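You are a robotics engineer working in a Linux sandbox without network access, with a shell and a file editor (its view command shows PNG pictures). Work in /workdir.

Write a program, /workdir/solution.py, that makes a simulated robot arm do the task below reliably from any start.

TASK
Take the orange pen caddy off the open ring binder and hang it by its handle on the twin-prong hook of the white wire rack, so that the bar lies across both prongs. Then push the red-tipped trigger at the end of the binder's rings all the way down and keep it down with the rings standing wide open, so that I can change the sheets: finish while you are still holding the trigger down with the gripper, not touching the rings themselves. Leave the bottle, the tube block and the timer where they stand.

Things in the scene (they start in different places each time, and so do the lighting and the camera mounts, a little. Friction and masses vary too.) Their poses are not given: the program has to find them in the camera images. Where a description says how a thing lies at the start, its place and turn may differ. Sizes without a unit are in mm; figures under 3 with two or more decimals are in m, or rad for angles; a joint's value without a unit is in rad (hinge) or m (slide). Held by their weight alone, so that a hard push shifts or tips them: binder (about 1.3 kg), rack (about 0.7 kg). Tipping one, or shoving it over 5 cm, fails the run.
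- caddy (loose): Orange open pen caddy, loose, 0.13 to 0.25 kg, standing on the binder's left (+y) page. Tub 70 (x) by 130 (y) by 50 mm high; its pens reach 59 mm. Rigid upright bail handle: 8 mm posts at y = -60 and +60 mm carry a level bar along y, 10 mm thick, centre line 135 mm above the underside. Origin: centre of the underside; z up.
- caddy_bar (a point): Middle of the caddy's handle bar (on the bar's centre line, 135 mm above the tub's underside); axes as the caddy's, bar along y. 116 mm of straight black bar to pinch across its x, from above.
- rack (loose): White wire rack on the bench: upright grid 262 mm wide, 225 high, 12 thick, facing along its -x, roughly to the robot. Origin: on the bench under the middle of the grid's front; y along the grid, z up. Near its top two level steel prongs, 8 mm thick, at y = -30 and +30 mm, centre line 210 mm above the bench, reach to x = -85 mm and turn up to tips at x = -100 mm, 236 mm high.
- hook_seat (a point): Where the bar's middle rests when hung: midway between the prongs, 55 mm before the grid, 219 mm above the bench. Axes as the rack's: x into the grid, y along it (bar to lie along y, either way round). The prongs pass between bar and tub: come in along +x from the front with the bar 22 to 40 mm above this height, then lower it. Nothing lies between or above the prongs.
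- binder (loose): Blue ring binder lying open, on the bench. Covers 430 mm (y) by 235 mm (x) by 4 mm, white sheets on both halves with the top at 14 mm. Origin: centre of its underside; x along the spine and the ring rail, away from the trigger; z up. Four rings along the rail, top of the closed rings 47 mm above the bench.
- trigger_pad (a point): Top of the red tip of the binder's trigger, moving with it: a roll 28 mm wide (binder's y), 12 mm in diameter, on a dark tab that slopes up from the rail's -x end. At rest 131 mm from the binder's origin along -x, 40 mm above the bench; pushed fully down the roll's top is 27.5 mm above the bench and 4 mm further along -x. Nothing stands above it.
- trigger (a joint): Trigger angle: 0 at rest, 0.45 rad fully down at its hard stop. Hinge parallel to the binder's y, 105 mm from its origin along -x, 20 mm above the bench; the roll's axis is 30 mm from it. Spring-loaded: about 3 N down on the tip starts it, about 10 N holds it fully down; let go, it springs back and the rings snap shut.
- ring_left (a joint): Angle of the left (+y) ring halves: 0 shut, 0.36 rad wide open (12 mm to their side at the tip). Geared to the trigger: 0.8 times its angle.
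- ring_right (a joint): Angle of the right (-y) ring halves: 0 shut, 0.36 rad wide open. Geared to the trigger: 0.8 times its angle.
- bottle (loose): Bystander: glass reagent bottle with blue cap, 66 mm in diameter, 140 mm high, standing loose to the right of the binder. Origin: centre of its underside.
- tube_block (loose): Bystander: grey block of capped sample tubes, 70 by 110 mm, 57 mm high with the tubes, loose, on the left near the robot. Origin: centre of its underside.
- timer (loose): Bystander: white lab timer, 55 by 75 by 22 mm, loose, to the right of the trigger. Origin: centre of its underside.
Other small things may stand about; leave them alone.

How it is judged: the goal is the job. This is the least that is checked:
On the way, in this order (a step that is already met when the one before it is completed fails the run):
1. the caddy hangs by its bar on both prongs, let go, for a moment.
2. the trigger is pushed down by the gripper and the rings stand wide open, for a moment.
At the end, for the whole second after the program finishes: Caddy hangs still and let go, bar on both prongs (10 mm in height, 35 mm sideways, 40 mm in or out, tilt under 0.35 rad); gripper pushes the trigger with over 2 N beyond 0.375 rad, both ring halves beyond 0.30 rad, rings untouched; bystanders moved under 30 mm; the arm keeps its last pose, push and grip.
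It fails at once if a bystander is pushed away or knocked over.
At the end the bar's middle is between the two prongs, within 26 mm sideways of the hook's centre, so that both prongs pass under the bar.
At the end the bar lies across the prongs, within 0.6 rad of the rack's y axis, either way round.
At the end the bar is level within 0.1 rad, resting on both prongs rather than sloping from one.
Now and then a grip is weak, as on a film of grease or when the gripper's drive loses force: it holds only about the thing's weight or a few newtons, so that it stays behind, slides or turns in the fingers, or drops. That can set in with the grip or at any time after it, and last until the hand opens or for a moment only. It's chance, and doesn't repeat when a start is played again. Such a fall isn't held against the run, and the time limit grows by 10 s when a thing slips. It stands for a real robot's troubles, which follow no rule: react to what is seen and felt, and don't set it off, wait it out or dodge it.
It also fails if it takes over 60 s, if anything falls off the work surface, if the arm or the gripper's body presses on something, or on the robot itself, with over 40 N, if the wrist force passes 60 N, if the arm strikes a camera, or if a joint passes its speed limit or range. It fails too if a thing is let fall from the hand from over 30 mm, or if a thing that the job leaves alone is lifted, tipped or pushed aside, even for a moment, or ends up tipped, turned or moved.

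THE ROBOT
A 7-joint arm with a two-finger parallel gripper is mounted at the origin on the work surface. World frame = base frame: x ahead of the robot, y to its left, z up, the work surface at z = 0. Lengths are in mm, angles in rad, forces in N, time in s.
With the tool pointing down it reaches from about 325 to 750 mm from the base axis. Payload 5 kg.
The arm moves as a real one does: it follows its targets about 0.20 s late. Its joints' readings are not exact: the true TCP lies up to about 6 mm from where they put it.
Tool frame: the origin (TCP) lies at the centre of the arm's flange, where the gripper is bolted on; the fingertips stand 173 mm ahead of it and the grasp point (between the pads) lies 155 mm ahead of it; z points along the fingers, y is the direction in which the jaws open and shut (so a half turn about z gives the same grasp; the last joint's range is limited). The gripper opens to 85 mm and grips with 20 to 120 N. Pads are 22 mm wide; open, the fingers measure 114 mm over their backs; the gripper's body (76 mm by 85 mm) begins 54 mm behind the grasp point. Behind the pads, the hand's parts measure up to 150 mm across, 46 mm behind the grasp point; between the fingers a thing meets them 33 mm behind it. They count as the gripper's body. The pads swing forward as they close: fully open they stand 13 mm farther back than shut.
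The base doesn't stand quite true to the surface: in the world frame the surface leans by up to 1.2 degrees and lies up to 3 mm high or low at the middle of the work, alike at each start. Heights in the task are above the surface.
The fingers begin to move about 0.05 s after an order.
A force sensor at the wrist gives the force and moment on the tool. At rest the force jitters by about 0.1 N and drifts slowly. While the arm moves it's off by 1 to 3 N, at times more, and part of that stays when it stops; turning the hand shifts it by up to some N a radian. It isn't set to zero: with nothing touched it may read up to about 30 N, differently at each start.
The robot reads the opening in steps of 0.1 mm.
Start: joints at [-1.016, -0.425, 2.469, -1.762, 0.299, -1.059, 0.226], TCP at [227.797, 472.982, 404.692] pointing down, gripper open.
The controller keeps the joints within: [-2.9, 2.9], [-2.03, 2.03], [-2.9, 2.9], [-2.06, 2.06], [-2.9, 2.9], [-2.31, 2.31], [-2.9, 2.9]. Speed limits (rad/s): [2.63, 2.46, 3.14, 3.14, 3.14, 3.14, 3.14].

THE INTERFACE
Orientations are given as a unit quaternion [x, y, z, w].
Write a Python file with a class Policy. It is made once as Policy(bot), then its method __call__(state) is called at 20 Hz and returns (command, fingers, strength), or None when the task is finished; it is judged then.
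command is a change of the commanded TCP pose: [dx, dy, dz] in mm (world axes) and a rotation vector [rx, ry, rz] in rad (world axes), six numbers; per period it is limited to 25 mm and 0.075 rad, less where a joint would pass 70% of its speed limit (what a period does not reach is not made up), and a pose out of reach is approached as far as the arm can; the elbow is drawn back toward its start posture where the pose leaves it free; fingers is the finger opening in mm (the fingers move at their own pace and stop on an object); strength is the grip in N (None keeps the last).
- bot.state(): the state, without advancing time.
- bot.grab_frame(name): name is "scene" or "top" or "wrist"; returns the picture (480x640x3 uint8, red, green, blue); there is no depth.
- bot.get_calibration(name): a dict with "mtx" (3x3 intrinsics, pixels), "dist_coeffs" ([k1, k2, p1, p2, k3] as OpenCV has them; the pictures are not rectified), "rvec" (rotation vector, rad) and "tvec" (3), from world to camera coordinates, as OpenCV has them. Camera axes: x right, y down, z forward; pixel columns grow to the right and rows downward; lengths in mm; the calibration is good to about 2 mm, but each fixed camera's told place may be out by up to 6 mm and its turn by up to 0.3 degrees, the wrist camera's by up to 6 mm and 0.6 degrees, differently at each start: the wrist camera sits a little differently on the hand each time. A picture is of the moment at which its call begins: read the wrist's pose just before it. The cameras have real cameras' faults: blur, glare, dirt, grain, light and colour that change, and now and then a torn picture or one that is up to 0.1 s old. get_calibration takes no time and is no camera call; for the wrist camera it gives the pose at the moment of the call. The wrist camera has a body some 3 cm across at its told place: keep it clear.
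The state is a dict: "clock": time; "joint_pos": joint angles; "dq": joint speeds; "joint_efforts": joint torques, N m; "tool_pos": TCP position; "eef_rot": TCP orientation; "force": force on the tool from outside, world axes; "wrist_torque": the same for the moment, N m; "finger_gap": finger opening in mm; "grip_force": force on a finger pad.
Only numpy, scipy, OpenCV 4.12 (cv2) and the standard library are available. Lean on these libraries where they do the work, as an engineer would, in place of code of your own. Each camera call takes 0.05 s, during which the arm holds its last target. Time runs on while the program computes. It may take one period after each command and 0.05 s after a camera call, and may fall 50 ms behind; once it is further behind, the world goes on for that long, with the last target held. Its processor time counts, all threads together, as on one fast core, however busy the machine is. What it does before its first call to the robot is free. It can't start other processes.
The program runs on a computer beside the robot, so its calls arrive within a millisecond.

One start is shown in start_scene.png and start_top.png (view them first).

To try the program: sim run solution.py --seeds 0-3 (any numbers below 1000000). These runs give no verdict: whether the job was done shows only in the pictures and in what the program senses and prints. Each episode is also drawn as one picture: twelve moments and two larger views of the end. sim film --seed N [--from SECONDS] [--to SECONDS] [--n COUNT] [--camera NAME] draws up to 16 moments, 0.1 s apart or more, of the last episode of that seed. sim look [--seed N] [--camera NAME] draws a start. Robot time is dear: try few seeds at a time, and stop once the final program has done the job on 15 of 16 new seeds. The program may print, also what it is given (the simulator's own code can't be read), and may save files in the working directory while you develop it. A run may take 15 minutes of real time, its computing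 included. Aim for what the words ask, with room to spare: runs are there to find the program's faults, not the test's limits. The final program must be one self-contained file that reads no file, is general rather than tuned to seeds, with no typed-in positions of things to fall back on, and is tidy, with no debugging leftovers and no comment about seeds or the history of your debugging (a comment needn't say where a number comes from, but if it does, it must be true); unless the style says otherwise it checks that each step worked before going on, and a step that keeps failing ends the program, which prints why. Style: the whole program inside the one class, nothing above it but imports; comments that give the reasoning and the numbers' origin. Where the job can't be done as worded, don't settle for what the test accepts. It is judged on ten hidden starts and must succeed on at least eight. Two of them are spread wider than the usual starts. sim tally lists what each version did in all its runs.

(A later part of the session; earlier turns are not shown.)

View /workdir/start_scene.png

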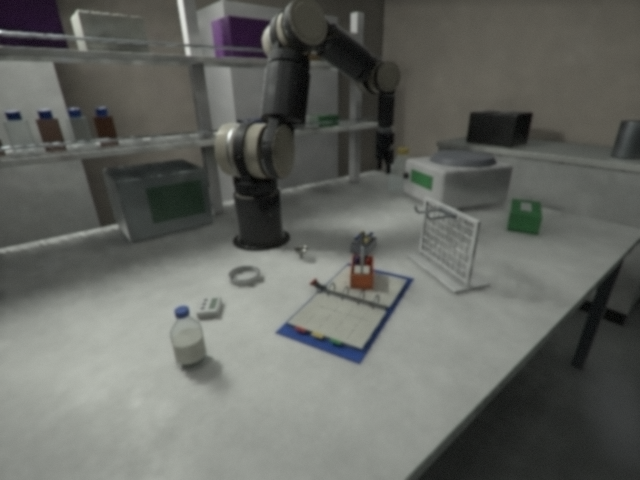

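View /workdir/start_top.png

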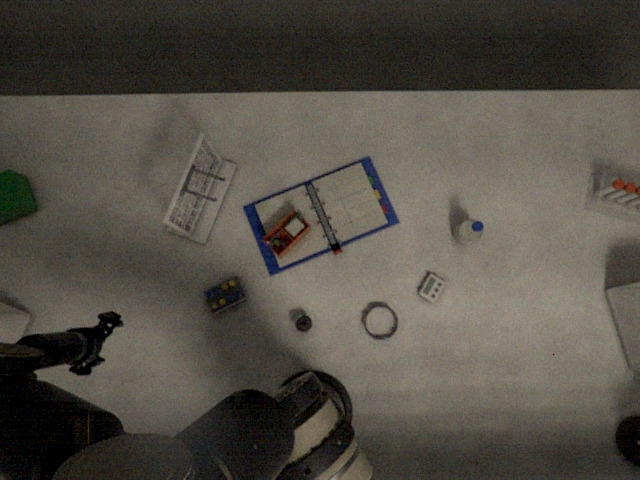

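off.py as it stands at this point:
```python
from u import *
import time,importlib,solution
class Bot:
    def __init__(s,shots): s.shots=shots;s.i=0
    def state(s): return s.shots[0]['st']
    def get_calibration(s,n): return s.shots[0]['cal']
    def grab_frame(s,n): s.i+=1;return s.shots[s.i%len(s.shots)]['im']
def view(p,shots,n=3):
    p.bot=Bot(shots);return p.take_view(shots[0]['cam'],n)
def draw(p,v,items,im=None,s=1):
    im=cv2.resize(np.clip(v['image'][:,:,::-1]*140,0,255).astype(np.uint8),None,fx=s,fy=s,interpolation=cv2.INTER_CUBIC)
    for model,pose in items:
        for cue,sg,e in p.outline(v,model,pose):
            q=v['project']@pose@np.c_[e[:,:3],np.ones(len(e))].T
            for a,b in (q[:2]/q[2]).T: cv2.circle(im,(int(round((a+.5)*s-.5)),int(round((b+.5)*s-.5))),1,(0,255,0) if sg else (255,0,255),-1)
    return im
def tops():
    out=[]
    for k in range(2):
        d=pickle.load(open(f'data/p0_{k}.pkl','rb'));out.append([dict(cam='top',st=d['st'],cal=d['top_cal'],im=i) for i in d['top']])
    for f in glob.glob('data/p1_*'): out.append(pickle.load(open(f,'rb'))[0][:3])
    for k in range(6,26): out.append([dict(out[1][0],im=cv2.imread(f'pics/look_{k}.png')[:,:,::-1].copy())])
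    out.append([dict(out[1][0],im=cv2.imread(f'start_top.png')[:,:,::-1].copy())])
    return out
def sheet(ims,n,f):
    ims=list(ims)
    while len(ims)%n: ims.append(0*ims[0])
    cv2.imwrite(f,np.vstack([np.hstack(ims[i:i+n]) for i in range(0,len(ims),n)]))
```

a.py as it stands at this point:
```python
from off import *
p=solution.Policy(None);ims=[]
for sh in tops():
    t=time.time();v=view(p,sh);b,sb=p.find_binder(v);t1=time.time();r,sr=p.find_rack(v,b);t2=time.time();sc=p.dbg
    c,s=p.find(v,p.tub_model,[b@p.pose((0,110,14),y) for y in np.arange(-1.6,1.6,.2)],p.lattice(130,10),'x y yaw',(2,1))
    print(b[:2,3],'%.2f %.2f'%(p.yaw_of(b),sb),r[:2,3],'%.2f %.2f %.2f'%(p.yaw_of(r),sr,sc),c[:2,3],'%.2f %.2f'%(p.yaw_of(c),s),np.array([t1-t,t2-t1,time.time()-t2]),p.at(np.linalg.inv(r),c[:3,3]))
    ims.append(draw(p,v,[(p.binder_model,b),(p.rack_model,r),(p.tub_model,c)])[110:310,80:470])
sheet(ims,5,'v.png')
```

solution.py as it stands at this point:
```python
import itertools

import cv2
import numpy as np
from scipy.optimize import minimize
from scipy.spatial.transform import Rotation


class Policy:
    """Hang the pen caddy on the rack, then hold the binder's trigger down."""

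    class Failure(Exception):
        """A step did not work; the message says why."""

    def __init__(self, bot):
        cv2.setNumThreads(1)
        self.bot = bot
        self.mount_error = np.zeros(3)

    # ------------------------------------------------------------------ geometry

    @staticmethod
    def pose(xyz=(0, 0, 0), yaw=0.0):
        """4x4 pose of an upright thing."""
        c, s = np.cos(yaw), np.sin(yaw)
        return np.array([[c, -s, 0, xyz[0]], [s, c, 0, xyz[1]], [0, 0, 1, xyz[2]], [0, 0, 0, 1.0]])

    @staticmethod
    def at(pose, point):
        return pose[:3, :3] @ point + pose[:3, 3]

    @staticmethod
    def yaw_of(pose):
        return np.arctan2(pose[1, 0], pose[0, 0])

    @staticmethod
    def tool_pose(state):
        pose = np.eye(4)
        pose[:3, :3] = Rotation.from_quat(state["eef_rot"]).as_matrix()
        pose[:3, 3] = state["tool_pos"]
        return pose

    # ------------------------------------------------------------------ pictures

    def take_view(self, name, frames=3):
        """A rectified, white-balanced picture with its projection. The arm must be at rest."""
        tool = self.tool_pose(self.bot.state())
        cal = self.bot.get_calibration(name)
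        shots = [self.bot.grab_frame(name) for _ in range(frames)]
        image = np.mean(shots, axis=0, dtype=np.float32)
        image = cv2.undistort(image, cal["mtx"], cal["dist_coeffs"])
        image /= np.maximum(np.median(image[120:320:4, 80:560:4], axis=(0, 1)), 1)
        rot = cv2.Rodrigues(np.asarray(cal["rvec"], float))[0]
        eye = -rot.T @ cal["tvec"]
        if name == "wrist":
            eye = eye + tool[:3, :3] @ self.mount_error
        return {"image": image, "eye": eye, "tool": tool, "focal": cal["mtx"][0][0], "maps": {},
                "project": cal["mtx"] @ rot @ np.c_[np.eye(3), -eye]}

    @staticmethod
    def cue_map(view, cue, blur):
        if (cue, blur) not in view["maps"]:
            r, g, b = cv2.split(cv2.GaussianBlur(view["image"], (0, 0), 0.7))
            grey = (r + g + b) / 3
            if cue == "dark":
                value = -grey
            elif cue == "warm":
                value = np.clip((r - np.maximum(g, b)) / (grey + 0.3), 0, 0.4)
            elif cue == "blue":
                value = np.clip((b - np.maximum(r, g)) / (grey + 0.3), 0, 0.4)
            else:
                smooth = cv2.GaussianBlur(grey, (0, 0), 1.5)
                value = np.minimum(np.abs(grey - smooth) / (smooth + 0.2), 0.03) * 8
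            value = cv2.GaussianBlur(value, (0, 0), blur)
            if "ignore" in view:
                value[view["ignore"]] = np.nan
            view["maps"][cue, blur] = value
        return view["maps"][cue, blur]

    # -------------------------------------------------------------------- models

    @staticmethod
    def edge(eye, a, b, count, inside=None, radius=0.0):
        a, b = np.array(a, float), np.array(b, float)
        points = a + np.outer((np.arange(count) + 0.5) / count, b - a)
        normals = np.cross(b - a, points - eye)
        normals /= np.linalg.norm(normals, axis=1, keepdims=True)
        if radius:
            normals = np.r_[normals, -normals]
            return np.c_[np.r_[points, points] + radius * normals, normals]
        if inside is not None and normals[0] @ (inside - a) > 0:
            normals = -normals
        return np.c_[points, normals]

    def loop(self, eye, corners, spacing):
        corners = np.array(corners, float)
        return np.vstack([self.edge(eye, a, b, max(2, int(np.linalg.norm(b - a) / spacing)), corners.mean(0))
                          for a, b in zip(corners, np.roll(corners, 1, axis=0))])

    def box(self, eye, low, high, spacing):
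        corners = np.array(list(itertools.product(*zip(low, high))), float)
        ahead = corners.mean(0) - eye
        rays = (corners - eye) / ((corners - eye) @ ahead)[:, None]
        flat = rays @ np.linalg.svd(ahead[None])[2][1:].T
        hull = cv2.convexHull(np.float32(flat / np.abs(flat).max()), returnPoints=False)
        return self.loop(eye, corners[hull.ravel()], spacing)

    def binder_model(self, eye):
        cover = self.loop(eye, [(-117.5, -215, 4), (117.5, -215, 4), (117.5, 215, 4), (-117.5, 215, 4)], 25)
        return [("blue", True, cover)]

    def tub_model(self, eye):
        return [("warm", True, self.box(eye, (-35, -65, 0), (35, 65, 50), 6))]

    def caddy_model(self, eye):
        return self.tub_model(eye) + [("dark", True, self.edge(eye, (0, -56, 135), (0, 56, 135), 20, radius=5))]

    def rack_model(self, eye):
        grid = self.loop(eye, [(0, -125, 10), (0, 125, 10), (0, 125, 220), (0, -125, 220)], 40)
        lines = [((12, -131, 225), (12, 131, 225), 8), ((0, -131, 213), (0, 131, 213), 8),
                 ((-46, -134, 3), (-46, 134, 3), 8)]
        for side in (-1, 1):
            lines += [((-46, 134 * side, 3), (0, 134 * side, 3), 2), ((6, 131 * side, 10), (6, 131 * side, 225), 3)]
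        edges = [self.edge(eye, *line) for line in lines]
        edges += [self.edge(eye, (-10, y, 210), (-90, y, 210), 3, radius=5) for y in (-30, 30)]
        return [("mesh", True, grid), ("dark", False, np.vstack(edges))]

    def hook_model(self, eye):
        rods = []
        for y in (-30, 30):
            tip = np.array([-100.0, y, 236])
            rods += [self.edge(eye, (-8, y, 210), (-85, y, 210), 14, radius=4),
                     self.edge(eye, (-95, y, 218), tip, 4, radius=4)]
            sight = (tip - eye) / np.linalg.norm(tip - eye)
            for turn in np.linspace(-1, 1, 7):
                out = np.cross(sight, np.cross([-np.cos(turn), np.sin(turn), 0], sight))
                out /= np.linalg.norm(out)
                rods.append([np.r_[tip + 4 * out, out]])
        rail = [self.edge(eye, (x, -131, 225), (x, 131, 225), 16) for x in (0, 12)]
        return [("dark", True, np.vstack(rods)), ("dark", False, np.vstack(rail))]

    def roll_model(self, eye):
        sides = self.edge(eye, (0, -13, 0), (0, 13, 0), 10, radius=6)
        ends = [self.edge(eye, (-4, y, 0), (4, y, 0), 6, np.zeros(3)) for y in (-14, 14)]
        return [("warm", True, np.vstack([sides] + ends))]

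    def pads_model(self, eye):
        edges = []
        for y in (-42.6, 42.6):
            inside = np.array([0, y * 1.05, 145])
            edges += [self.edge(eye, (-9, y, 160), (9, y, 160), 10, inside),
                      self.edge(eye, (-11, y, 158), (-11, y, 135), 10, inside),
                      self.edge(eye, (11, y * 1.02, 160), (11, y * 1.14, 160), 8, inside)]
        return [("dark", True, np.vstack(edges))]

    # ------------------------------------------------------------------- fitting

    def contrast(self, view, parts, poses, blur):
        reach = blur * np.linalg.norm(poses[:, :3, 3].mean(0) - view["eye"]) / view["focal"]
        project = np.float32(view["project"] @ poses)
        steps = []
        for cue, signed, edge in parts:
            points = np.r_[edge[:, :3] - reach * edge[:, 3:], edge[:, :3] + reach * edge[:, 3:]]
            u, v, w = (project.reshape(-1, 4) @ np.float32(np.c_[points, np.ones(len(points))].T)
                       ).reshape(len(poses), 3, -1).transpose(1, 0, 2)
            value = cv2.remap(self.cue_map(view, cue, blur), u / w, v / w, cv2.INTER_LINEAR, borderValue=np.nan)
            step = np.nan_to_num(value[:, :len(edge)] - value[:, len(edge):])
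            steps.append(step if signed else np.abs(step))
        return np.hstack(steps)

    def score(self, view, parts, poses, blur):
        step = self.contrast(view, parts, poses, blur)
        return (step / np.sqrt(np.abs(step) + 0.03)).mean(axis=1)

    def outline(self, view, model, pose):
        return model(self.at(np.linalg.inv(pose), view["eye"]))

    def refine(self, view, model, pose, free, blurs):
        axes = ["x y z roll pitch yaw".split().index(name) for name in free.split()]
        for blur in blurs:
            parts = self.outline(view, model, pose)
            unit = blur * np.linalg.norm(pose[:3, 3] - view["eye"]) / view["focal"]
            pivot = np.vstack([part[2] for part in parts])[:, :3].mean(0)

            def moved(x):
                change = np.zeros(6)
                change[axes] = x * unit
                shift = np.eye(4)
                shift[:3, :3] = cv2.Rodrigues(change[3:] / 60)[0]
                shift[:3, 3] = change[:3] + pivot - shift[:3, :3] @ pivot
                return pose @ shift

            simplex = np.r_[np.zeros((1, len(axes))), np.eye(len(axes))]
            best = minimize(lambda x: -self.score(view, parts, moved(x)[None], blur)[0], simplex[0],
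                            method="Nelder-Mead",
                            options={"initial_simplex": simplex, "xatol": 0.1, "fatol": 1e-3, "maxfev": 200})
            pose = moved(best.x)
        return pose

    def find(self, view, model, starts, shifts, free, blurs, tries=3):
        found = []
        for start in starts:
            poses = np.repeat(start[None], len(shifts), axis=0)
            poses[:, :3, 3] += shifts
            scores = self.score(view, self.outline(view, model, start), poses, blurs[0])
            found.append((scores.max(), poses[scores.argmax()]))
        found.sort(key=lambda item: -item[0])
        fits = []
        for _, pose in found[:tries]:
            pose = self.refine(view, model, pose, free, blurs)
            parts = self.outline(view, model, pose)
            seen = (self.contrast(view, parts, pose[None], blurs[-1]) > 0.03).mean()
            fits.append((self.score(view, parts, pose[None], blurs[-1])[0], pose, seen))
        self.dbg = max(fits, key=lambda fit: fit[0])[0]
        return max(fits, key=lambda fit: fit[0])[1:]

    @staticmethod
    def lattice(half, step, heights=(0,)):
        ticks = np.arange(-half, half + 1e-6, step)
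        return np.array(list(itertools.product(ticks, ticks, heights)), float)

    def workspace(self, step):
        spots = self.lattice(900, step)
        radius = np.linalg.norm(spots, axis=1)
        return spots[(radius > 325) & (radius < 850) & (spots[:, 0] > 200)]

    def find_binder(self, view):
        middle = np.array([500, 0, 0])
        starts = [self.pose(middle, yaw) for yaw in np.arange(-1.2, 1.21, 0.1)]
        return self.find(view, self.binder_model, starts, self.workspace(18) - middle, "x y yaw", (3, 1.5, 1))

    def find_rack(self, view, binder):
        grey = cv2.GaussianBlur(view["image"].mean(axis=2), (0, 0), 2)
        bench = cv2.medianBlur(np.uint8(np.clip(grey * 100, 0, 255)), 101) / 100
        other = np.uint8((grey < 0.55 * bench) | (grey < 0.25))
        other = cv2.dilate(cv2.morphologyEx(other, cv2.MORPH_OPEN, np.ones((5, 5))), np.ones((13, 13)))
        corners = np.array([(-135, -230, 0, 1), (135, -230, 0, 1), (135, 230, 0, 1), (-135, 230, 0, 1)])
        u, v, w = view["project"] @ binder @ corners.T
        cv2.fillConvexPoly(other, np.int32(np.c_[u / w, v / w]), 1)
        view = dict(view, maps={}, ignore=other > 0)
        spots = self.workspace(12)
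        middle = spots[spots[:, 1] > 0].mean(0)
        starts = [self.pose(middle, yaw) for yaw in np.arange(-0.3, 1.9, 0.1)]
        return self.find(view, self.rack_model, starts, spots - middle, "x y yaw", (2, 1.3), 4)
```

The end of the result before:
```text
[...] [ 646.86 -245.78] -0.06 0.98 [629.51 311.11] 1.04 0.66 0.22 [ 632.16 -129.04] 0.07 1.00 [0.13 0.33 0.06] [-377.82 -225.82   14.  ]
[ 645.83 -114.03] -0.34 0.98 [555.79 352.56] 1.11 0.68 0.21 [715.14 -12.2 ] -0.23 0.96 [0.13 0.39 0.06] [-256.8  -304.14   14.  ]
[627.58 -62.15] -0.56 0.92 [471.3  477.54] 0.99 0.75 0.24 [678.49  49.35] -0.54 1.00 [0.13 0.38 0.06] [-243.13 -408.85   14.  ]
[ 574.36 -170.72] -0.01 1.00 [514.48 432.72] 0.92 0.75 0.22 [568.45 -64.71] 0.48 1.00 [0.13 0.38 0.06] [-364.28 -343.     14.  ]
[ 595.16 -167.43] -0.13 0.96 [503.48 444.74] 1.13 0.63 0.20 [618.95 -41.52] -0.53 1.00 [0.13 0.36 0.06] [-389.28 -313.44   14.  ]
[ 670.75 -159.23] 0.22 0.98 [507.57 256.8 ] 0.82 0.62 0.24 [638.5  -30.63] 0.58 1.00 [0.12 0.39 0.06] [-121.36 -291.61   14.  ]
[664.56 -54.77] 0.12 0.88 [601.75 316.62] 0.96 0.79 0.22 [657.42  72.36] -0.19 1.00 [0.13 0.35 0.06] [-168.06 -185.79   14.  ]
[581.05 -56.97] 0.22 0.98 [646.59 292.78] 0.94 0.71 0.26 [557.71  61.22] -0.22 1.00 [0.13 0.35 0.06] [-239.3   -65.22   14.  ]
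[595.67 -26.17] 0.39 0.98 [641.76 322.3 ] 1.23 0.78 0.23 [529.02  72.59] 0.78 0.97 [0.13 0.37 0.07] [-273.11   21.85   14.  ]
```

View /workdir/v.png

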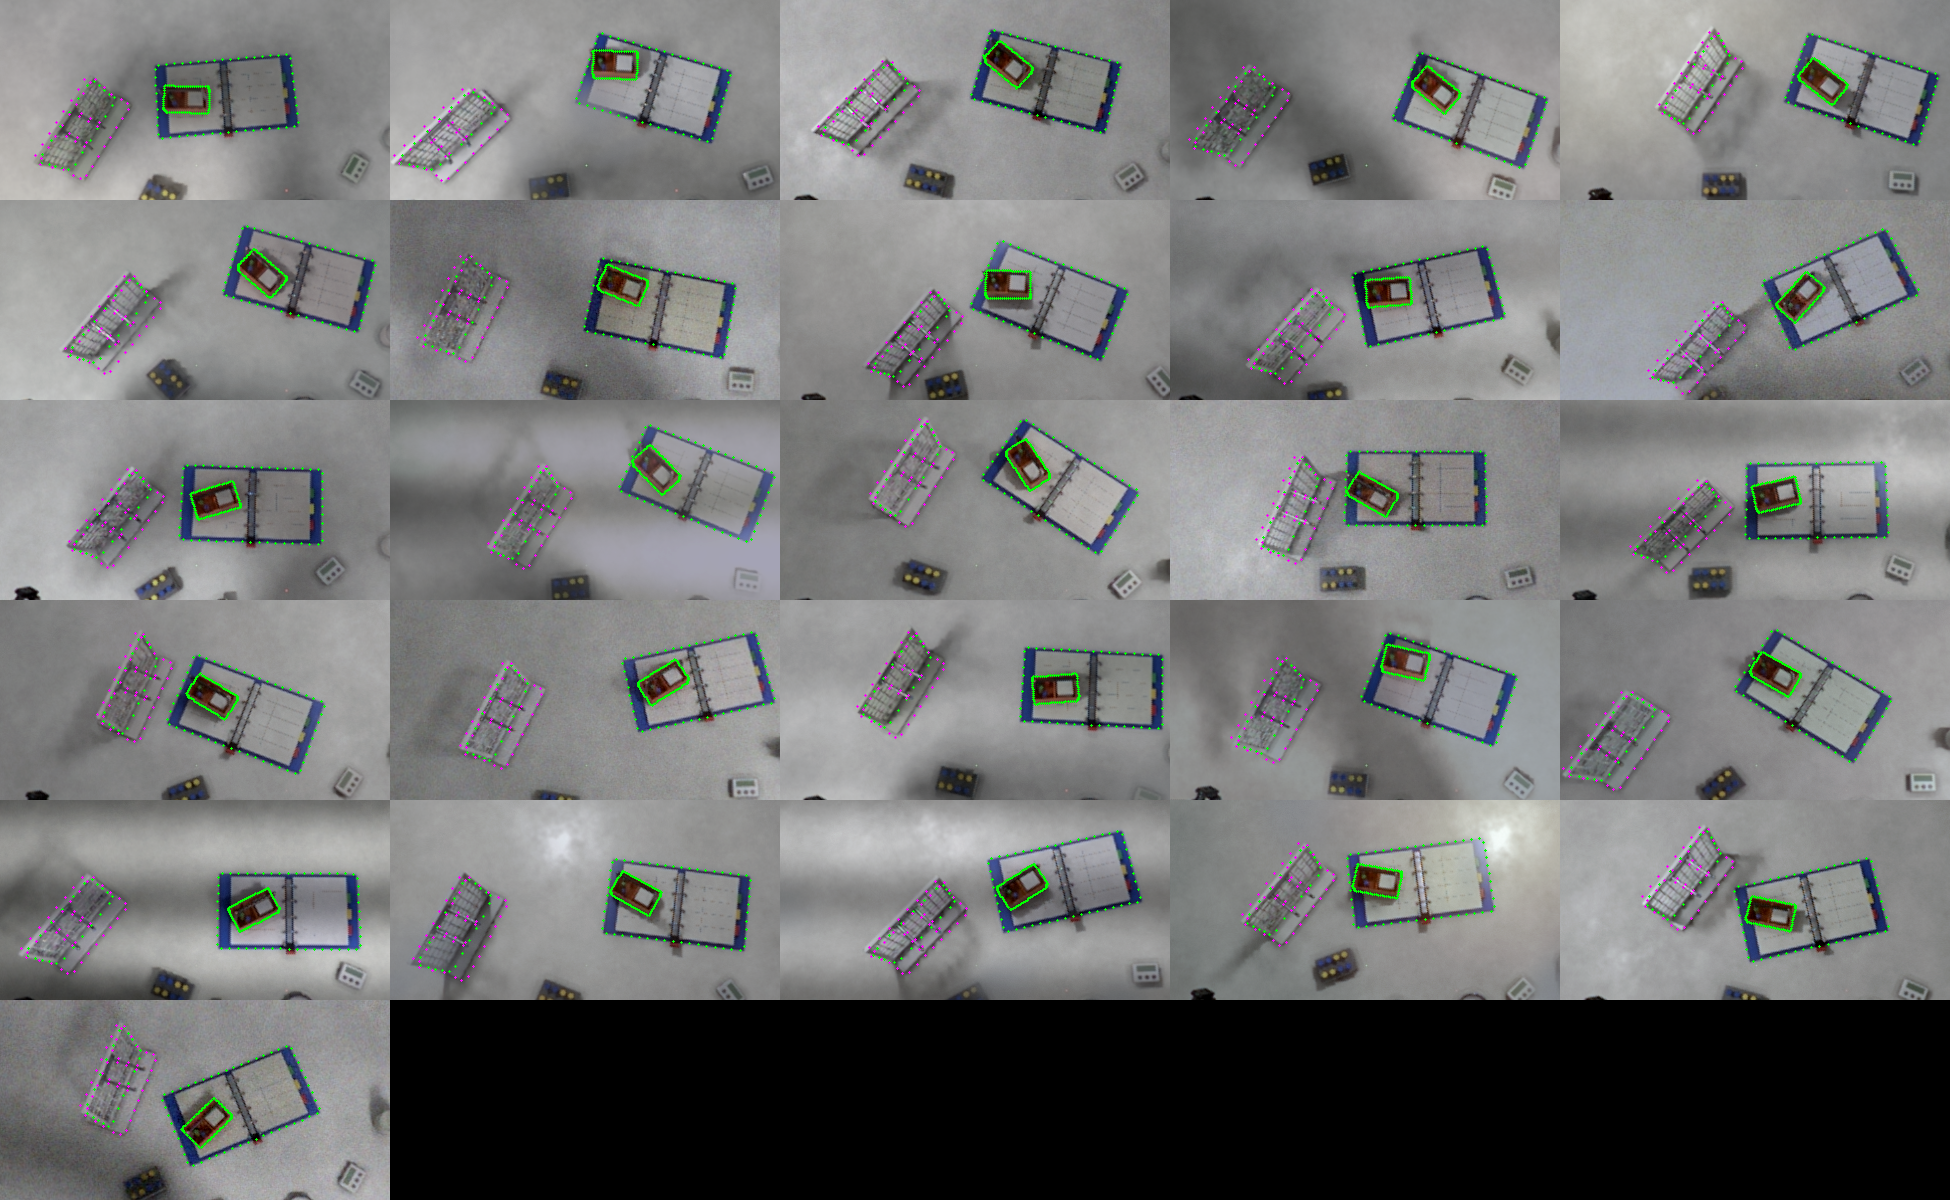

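```bash
cd /workdir; cat > a.py <<'E'
from off import *
p=solution.Policy(None);ims=[]
for f in ['60387','35585','36511']:
    sh=pickle.load(open(f'data/p1_{f}.pkl','rb'))[0];p.mount_error=np.zeros(3)
    v=view(p,sh[:3]);b,sb=p.find_binder(v);r,sr=p.find_rack(v,b)
    c,s=p.find(v,p.tub_model,[b@p.pose((0,110,14),y) for y in np.arange(-1.6,1.6,.2)],p.lattice(130,10),'x y yaw',(2,1))
    print('top',r[:3,3],p.yaw_of(r),c[:3,3],p.yaw_of(c),p.at(b,[-131,0,34]))
    for i in [9,8,6,5,4]:
        v=view(p,sh[i:i+1]);t=time.time();q,s=p.find(v,p.pads_model,[v['tool']],p.lattice(9,1.5,(-4,0,4)),'x y z',(3,1.5,1))
        e=-(np.linalg.inv(v['tool'])@q)[:3,3];print(' pads',e,s,time.time()-t)
    ims.append(draw(p,v,[(p.pads_model,q)]));p.mount_error=e
    for i in [5,6]:
        v=view(p,sh[i:i+1]);t=time.time();q,s=p.find(v,p.hook_model,[r@p.pose(yaw=y) for y in np.arange(-.2,.21,.05)],p.lattice(36,3),'x y z yaw',(3,1.5,1))
        print(' hook',q[:3,3],p.yaw_of(q),s,time.time()-t);ims.append(draw(p,v,[(p.hook_model,q)]))
    if f=='36511':continue
    for i in [9,10]:
        v=view(p,sh[i:i+1]);t=time.time();q,s=p.find(v,p.caddy_model,[c@p.pose(yaw=y) for y in np.arange(-.2,.21,.1)],p.lattice(24,3),'x y z yaw',(3,1.5,1))
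        print(' caddy',q[:3,3],p.yaw_of(q),s,time.time()-t)
        q2,s=p.find(v,p.roll_model,[b@p.pose((-131,0,34))],p.lattice(24,2),'x y',(3,1.5,1));print(' roll',q2[:3,3],s)
        ims.append(draw(p,v,[(p.caddy_model,q),(p.roll_model,q2)]))
sheet(ims[:12],3,'v.png')
E
OMP_NUM_THREADS=1 python3 a.py
```

View /workdir/v.png

```text
top [555.42 402.31   0.  ] 0.8810639023223956 [715.51  15.57  14.  ] -0.6873090941062442 [551.99 -73.35  34.  ]
 pads [ 4.75 -0.89 -0.55] 0.875 0.02632927894592285
 pads [ 5.03 -0.9  -0.53] 1.0 0.024006128311157227
 pads [ 5.06 -0.92 -0.6 ] 0.9821428571428571 0.024031877517700195
 pads [ 5.12 -0.89 -0.63] 0.9821428571428571 0.02227950096130371
 pads [ 4.57 -0.88  0.37] 0.9821428571428571 0.025118350982666016
 hook [554.13 405.21   0.17] 0.8632001464175513 0.9576271186440678 0.13696980476379395
 hook [551.31 406.04   0.45] 0.8648175800434184 0.9322033898305084 0.14071035385131836
 caddy [701.96   8.19   8.35] -0.6979139958435016 0.975 0.13474321365356445
 roll [539.41 -80.08  34.  ] 1.0
 caddy [701.93   9.08   8.  ] -0.6925700471355265 0.975 0.14879822731018066
 roll [539.3  -77.98  34.  ] 0.84375
top [606.24 291.78   0.  ] 1.0340088877914437 [635.09 -61.13  14.  ] -0.6581172310978873 [ 501.93 -144.79   34.  ]
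 pads [-0.11 -0.31  2.4 ] 0.9821428571428571 0.025812149047851562
 pads [ 0.07 -0.35  2.51] 0.9821428571428571 0.023569107055664062
 pads [-0.02 -0.39  2.25] 1.0 0.025712013244628906
 pads [ 0.01 -0.39  2.22] 0.9821428571428571 0.027530193328857422
 pads [-0.09 -0.28  2.96] 0.9821428571428571 0.022368669509887695
 hook [609.17 286.61  -4.82] 1.0470514753926357 0.4322033898305085 0.14317107200622559
 hook [610.95 296.46   1.03] 1.0333988841605581 0.5338983050847458 0.1284618377685547
 caddy [626.52 -62.37   7.7 ] -0.6453372615490474 0.9583333333333334 0.1725478172302246
 roll [ 494.91 -143.5    34.  ] 0.84375
 caddy [627.49 -61.24  12.72] -0.6389663362950864 0.9666666666666667 0.17635631561279297
 roll [ 494.87 -142.51   34.  ] 0.8125
top [533.24 483.81   0.  ] 1.0094210492564744 [634.26 -78.88  14.  ] -0.7049288101000571 [ 462.93 -139.9    34.  ]
 pads [-0.43 -0.06 -4.63] 0.7321428571428571 0.0236661434173584
 pads [-0.83 -0.3  -4.87] 0.875 0.022784709930419922
 pads [-0.73 -0.28 -4.72] 0.9107142857142857 0.026993751525878906
 pads [-0.67 -0.27 -4.64] 0.9642857142857143 0.023252487182617188
 pads [-1.17 -0.21 -3.99] 0.8928571428571429 0.022124290466308594
 hook [533.89 478.55  -2.63] 1.0165979345719942 0.9661016949152542 0.13627052307128906
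 hook [532.64 476.74  -3.24] 1.0213856455268737 0.9491525423728814 0.1382594108581543
```

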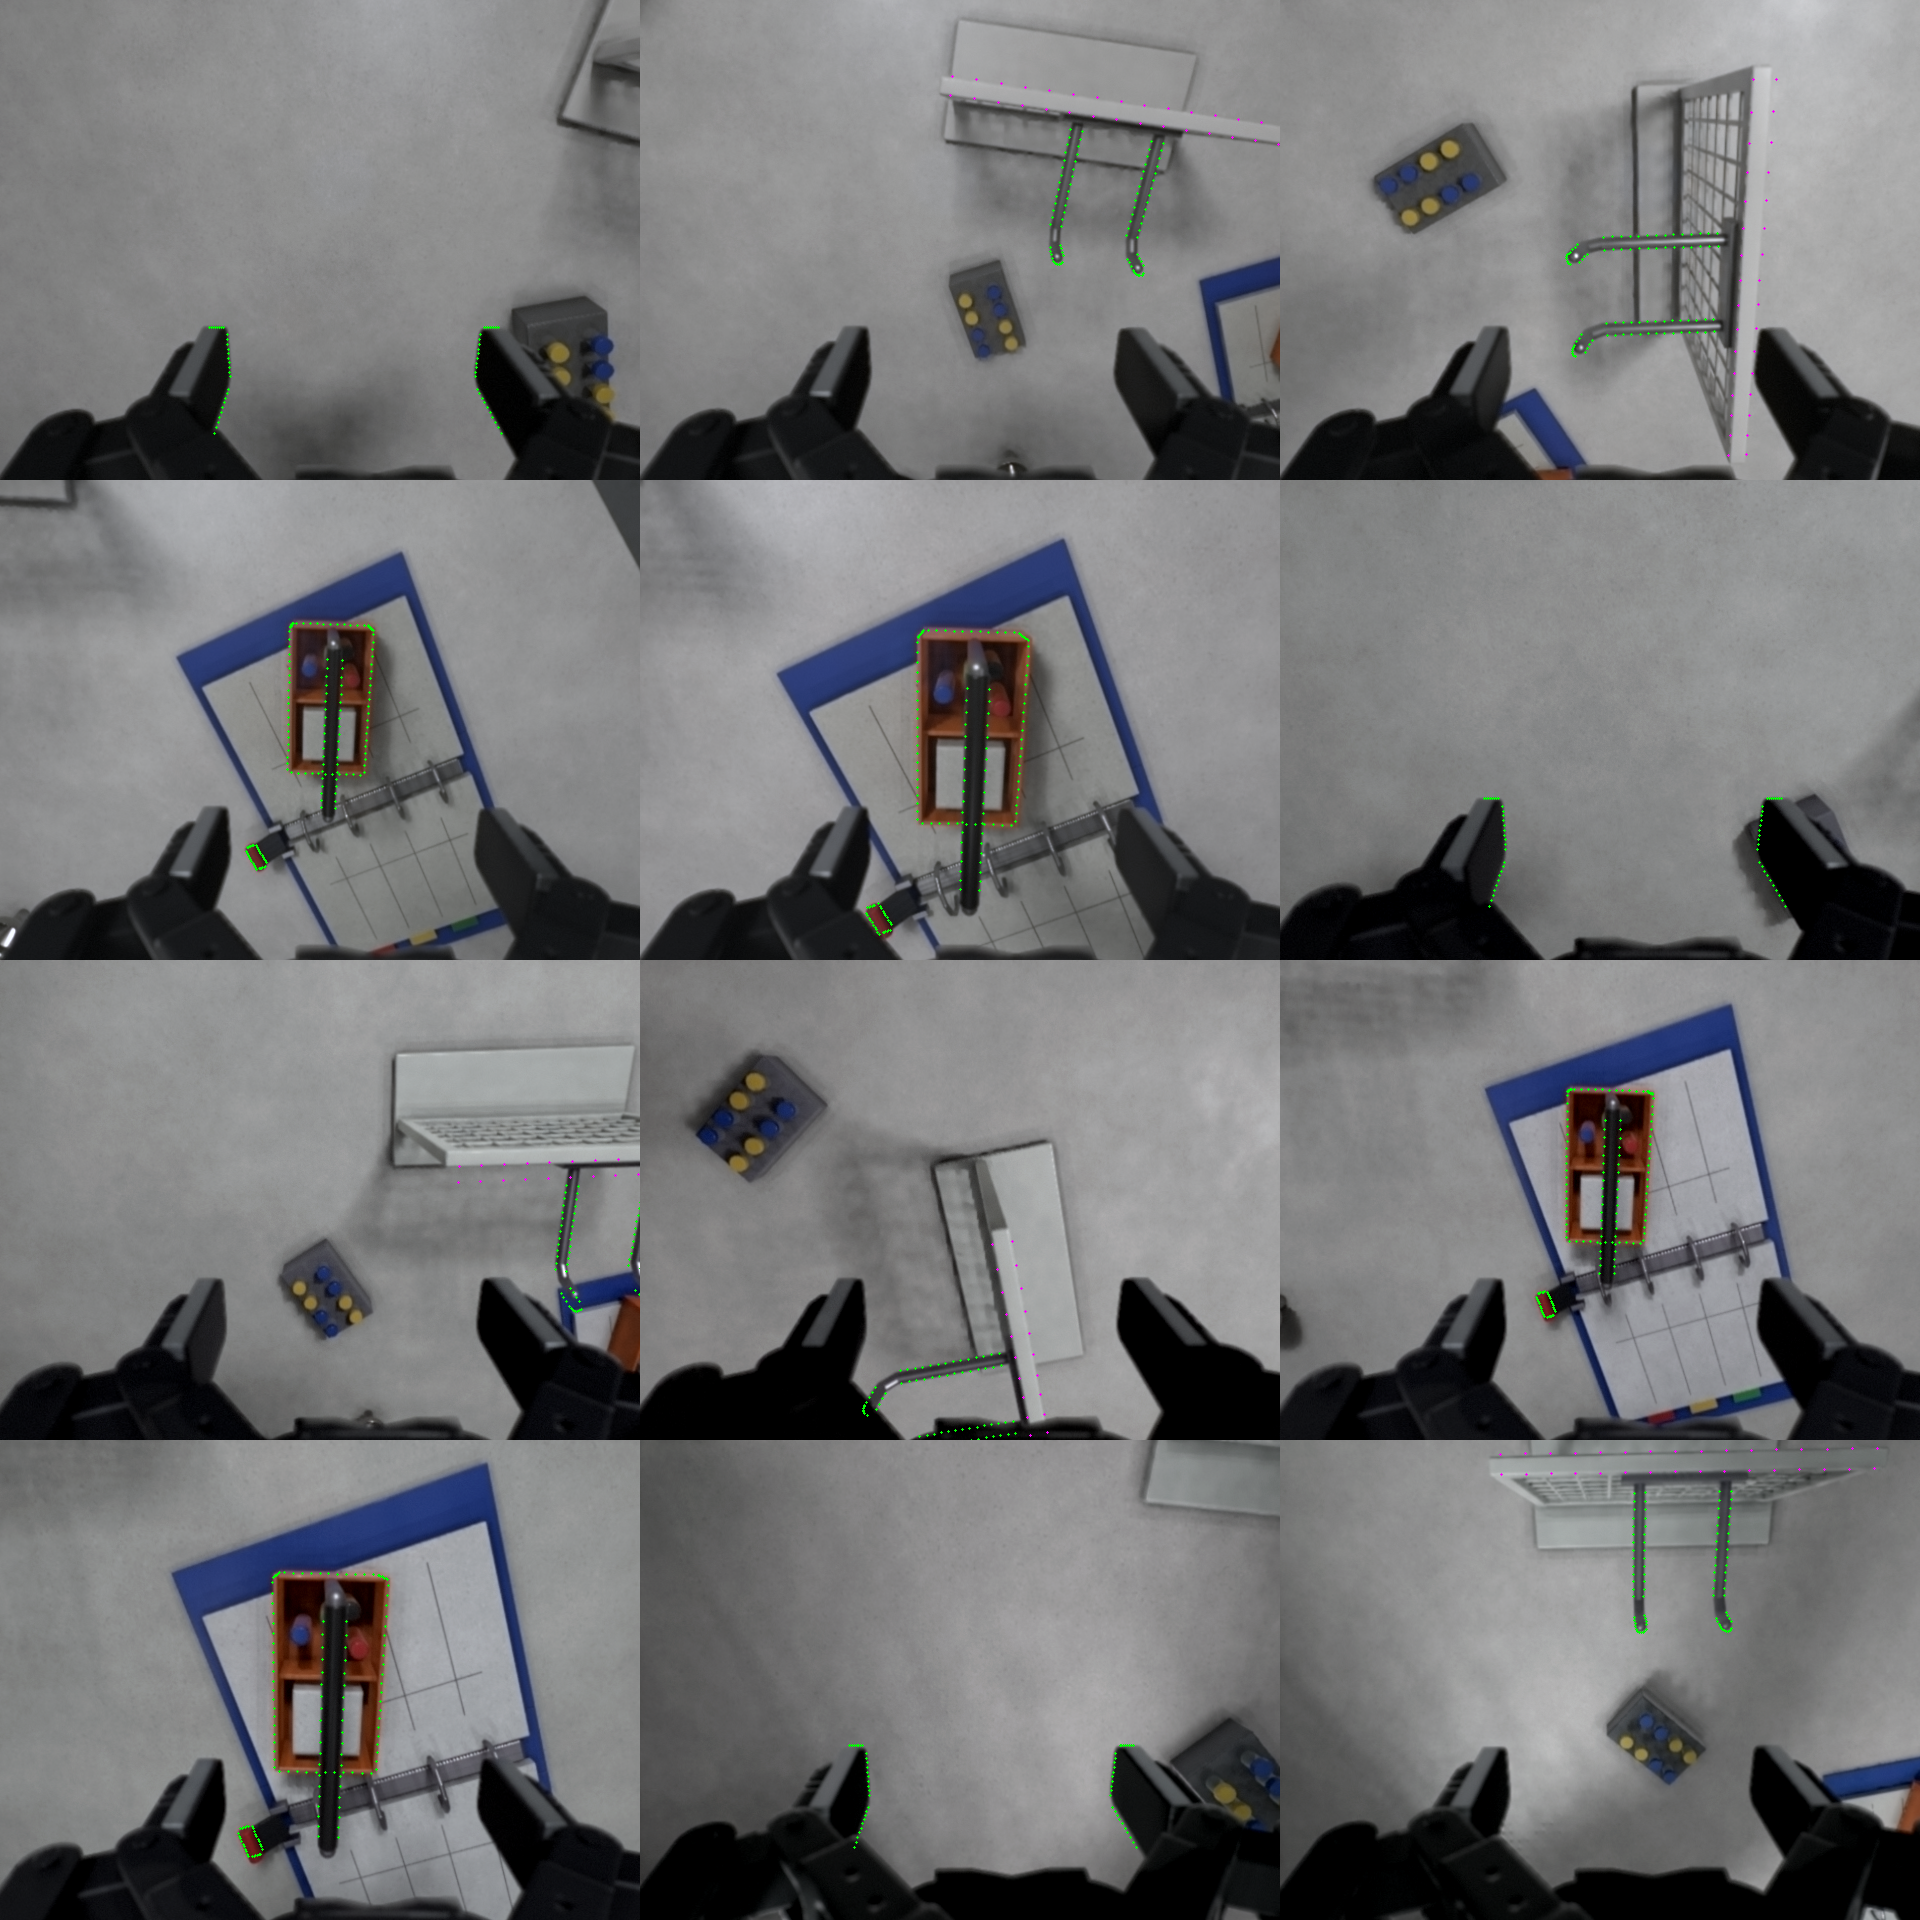

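```bash
cd /workdir; python3 - <<'E'
s=open('solution.py').read()
s=s.replace('''        self.mount_error = np.zeros(3)
''','''        self.mount_error = np.zeros(3)
        self.state = None
        self.target = None
        self.fingers = 85.0
        self.holding = False
        self.steps = self.job()

    def __call__(self, state):
        self.state = state
        try:
            return next(self.steps), self.fingers, 80.0
        except StopIteration:
            print("Done: the caddy hangs on the rack and the trigger is held down.")
        except self.Failure as reason:
            print("Stopped:", reason)
        return None
''')
s=s.replace("for x in (0, 12)]","for x in (0, 9)]")
s=s.replace("        self.dbg = max(fits, key=lambda fit: fit[0])[0]\n","")
s=s.replace('''    def refine(self, view, model, pose, free, blurs):''','''    def refine(self, view, model, pose, free, blurs):''')
s+='''
    # -------------------------------------------------------------------- motion

    def hand(self):
        tool = self.tool_pose(self.state)
        return np.r_[tool[:3, 3], (self.yaw_of(tool) + 2) % (2 * np.pi) - 2]

    def step(self, target):
        change = target - self.target
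        self.target = target
        yield np.r_[change[:3], 0, 0, change[3]]
        if self.holding and self.state["finger_gap"] < 5:
            self.holding = False
            raise self.Failure("the caddy slipped out of the fingers")

    def wait(self, seconds):
        for _ in range(round(seconds * 20)):
            yield from self.step(self.target)

    def move(self, *stops, speed=300.0):
        start, legs, begin, end = self.target, [], 0, 0
        for a, b in zip((start,) + stops, stops):
            leg = np.asarray(b, float) - a
            length = np.linalg.norm(leg[:3])
            ticks = int(20 * max(1.5 * length / speed, 1.5 * abs(leg[3]) / 1.3, np.sqrt(6 * length / 900))) + 2
            legs.append((leg, begin, ticks))
            end = max(end, begin + ticks)
            begin += ticks - min(3, ticks // 3)
        for tick in range(1, end + 1):
            shares = [np.clip((tick - begin) / ticks, 0, 1) for _, begin, ticks in legs]
            yield from self.step(start + sum(leg[0] * t * t * (3 - 2 * t) for leg, t in zip(legs, shares)))

    def rest(self):
        yield from self.wait(0.3)
        for _ in range(20):
            before = self.hand()
            yield from self.wait(0.1)
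            if np.linalg.norm((self.hand() - before) * (1, 1, 1, 150)) < 0.6:
                return

    def settle(self, within=2.0):
        for _ in range(4):
            yield from self.rest()
            tool = self.tool_pose(self.state)
            miss = self.target[:3] - tool[:3, 3]
            wanted = self.pose(yaw=self.target[3])[:3, :3] * (1, -1, -1)
            turn = Rotation.from_matrix(wanted @ tool[:3, :3].T).as_rotvec()
            if np.linalg.norm(miss) < within and np.linalg.norm(turn) < within / 150:
                return
            ticks = 2 + int(max(np.linalg.norm(miss) / 6, np.linalg.norm(turn) / 0.03))
            for _ in range(ticks):
                yield np.r_[miss, turn] / ticks
        if np.linalg.norm(miss) > 3 * within:
            raise self.Failure(f"the arm stays {np.linalg.norm(miss):.0f} mm short of its goal")

    def force(self, ticks=4):
        total = 0.0
        for _ in range(ticks):
            yield from self.wait(0.05)
            total += self.state["force"][2]
        return total / ticks

    def set_fingers(self, opening):
        self.fingers = opening
        yield from self.wait(0.15)
        for _ in range(20):
            gap = self.state["finger_gap"]
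            yield from self.wait(0.05)
            if abs(self.state["finger_gap"] - gap) < 0.3:
                return

    # ----------------------------------------------------------------------- job

    def job(self):
        self.target = self.hand()
        view = self.take_view("top")
        binder, seen = self.find_binder(view)
        rack, seen = self.find_rack(view, binder)
        starts = [binder @ self.pose((0, 110, 14), yaw) for yaw in np.arange(-1.6, 1.6, 0.2)]
        caddy, seen = self.find(view, self.tub_model, starts, self.lattice(130, 10), "x y yaw", (2, 1))

        view = self.take_view("wrist")
        pads, seen = self.find(view, self.pads_model, [view["tool"]], self.lattice(9, 1.5, (-4, 0, 4)), "x y z", (3, 1.5, 1))
        self.mount_error = -(np.linalg.inv(view["tool"]) @ pads)[:3, 3]
        print('mount', self.mount_error)

        heading = self.yaw_of(rack) + np.pi / 2
        yield from self.move(np.r_[self.target[:2], 470, self.target[3]], np.r_[self.at(rack, (-70, -30, 480)), heading])
        yield from self.settle(6)
        view = self.take_view("wrist")
        rack, seen = self.find(view, self.hook_model, [rack @ self.pose(yaw=y) for y in np.arange(-0.2, 0.21, 0.05)],
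                               self.lattice(36, 3), "x y z yaw", (3, 1.5, 1))

        heading = (self.yaw_of(caddy) + np.pi / 2 + 0.5) % np.pi - 0.5
        yield from self.move(np.r_[caddy[:2, 3], 440, heading], np.r_[caddy[:2, 3], 390, heading])
        yield from self.settle(6)
        view = self.take_view("wrist")
        caddy, seen = self.find(view, self.caddy_model, [caddy @ self.pose(yaw=y) for y in np.arange(-0.2, 0.21, 0.1)],
                                self.lattice(30, 3), "x y z yaw", (3, 1.5, 1))
        heading = (self.yaw_of(caddy) + np.pi / 2 + 0.5) % np.pi - 0.5
        self.fingers = 55.0
        grasp = np.r_[self.at(caddy, (0, 0, 135 + 153)), heading]
        yield from self.move(grasp + (0, 0, 45, 0), grasp)
        yield from self.settle()
        yield from self.set_fingers(0.0)
        self.holding = True
        self.take_view("wrist")
        heading = self.yaw_of(rack) + np.pi / 2
        stage = np.r_[self.at(rack, (-170, 0, 219 + 36 + 153)), heading]
        yield from self.move(np.r_[grasp[:2], stage[2], grasp[3]], stage, speed=250)
        yield from self.settle()
        self.take_view("wrist")
        seat = np.r_[self.at(rack, (-58, 0, 219 + 153)), heading]
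        yield from self.move(seat + (0, 0, 36, 0), seat + (0, 0, 8, 0), speed=200)
        yield from self.rest()
        free = yield from self.force()
        for _ in range(40):
            yield from self.step(self.target - (0, 0, 0.4, 0))
            if self.state["force"][2] - free > 2.5:
                break
        print('seat', self.hand() - seat, self.state['force'][2] - free)
        self.holding = False
        yield from self.set_fingers(34.0)
        yield from self.move(seat + (0, 0, 100, 0))
        self.fingers = 85.0
        yield from self.rest()
        view = self.take_view("wrist")
        self.find(view, self.caddy_model, [rack @ self.pose((-58, 0, 84))], self.lattice(30, 3), "x y z yaw", (3, 1.5, 1))

        roll = binder @ self.pose((-131, 0, 34))
        heading = self.yaw_of(binder)
        above = np.r_[self.at(roll, (-77, -10, 0))[:2], 450, heading]
        yield from self.move(above, above - (0, 0, 170, 0))
        self.fingers = 0.0
        yield from self.settle(6)
        view = self.take_view("wrist")
        roll, seen = self.find(view, self.roll_model, [roll], self.lattice(30, 2), "x y", (3, 1.5, 1))
        top = np.r_[self.at(roll, (-2, 0, 6 + 173)), heading]
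        yield from self.move(top + (0, 0, 50, 0), top + (0, 0, 14, 0))
        yield from self.settle(1.5)
        self.take_view("wrist")
        free = yield from self.force()
        for _ in range(110):
            yield from self.step(self.target - (0, 0, 0.4, 0))
            if self.state["force"][2] - free > 16:
                break
        yield from self.wait(2)
        self.take_view("wrist")
'''
open('solution.py','w').write(s)
E
cat > devtail.py <<'E'

import pickle
_Base = Policy
class Policy(_Base):
    def __init__(s, bot):
        s.log=[];s.shots=[];s.fits=[];s.key=None
        np.set_printoptions(precision=2,suppress=True,linewidth=170)
        class B:
            def state(b): return bot.state()
            def get_calibration(b,n): return bot.get_calibration(n)
            def grab_frame(b,n):
                st=bot.state();c=bot.get_calibration(n);im=bot.grab_frame(n)
                if s.key is None: s.key=int(abs(c['tvec'][0]*1000));print('key',s.key)
                s.shots.append(dict(tag='%.1f'%st['clock'],cam=n,st=st,cal=c,im=im,mount=s.mount_error.copy()));return im
        super().__init__(B())
    def find(s,view,model,*a,**k):
        pose,seen=super().find(view,model,*a,**k)
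        print('%.1f'%s.state['clock'],model.__name__,pose[:3,3],'%.2f'%s.yaw_of(pose),pose[2,:2],'seen %.2f'%seen)
        s.fits.append((len(s.shots)-1,model.__name__,pose,seen));return pose,seen
    def __call__(s,st):
        try: r=super().__call__(st)
        except Exception:
            import traceback;print(traceback.format_exc());r=None
        s.log.append(dict(st,target=s.target.copy(),fingers=s.fingers,holding=s.holding))
        if r is None or st['clock']>59.5 and len(s.log)%100==0: pickle.dump((s.shots,s.log,s.fits),open(f'/workdir/data/r_{s.key}.pkl','wb'))
        return r
E
cat > dev.sh <<'E'
cd /workdir; cat solution.py devtail.py $2 > dev.py; sim run dev.py --seeds $1
E
bash dev.sh 0-1
```

```text
seed 0: ran (32.66 s, 0.56 s of it while the program computed)
  peaks (forces smoothed over 0.04 s; joint_speed as a share of its limit): {'wrist_N': 55.34, 'joint_speed': 0.51}
  printed:
    key 48286
    0.0 binder_model [650.81 -96.92   0.  ] -0.30 [0. 0.] seen 0.92
    0.0 rack_model [489.62 464.28   0.  ] 0.82 [0. 0.] seen 0.76
    0.0 tub_model [707.98  19.13  14.  ] -0.04 [0. 0.] seen 0.99
    0.0 pads_model [228.05 469.2  407.31] 1.12 [-0.  0.] seen 1.00
    mount [ 3.3  -1.95  2.75]
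    3.5 hook_model [480.64 451.88   0.86] 0.81 [0. 0.] seen 0.54
    6.9 caddy_model [699.64  14.45   6.58] -0.07 [0. 0.] seen 0.97
    seat [ 0.06 -0.01 -6.32 -0.  ] -0.336998310781242
    19.0 caddy_model [440.35 410.27  63.46] 0.81 [0. 0.] seen 0.95
    23.8 roll_model [515.92 -61.41  34.  ] -0.30 [0. 0.] seen 1.00
    Done: the caddy hangs on the rack and the trigger is held down.
seed 1: ran (31.52 s, 0.82 s of it while the program computed)
  peaks (forces smoothed over 0.04 s; joint_speed as a share of its limit): {'wrist_N': 46.1, 'joint_speed': 0.74}
  printed:
    key 26450
    0.0 binder_model [624.02  35.64   0.  ] 0.07 [0. 0.] seen 0.98
    0.0 rack_model [506.98 436.7    0.  ] 1.05 [0. 0.] seen 0.82
    0.0 tub_model [602.92 150.96  14.  ] -0.04 [0. 0.] seen 0.97
    0.0 pads_model [223.11 472.53 406.22] 1.12 [-0.  0.] seen 1.00
    mount [2.44 3.95 1.67]
    4.0 hook_model [508.23 420.33  -0.7 ] 1.05 [0. 0.] seen 0.92
    6.5 caddy_model [604.22 135.18  10.53] -0.03 [0. 0.] seen 0.97
    seat [ 0.09 -0.   -5.45 -0.  ] 8.30898195112325
    17.1 caddy_model [478.62 370.07  77.09] 1.05 [0. 0.] seen 0.96
    22.2 roll_model [494.32  14.96  34.  ] 0.07 [0. 0.] seen 1.00
    Done: the caddy hangs on the rack and the trigger is held down.
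seed 0 drawn, picture: /workdir/pics/film_7_0.png
seed 1 drawn, picture: /workdir/pics/film_7_1.png
2 run
```

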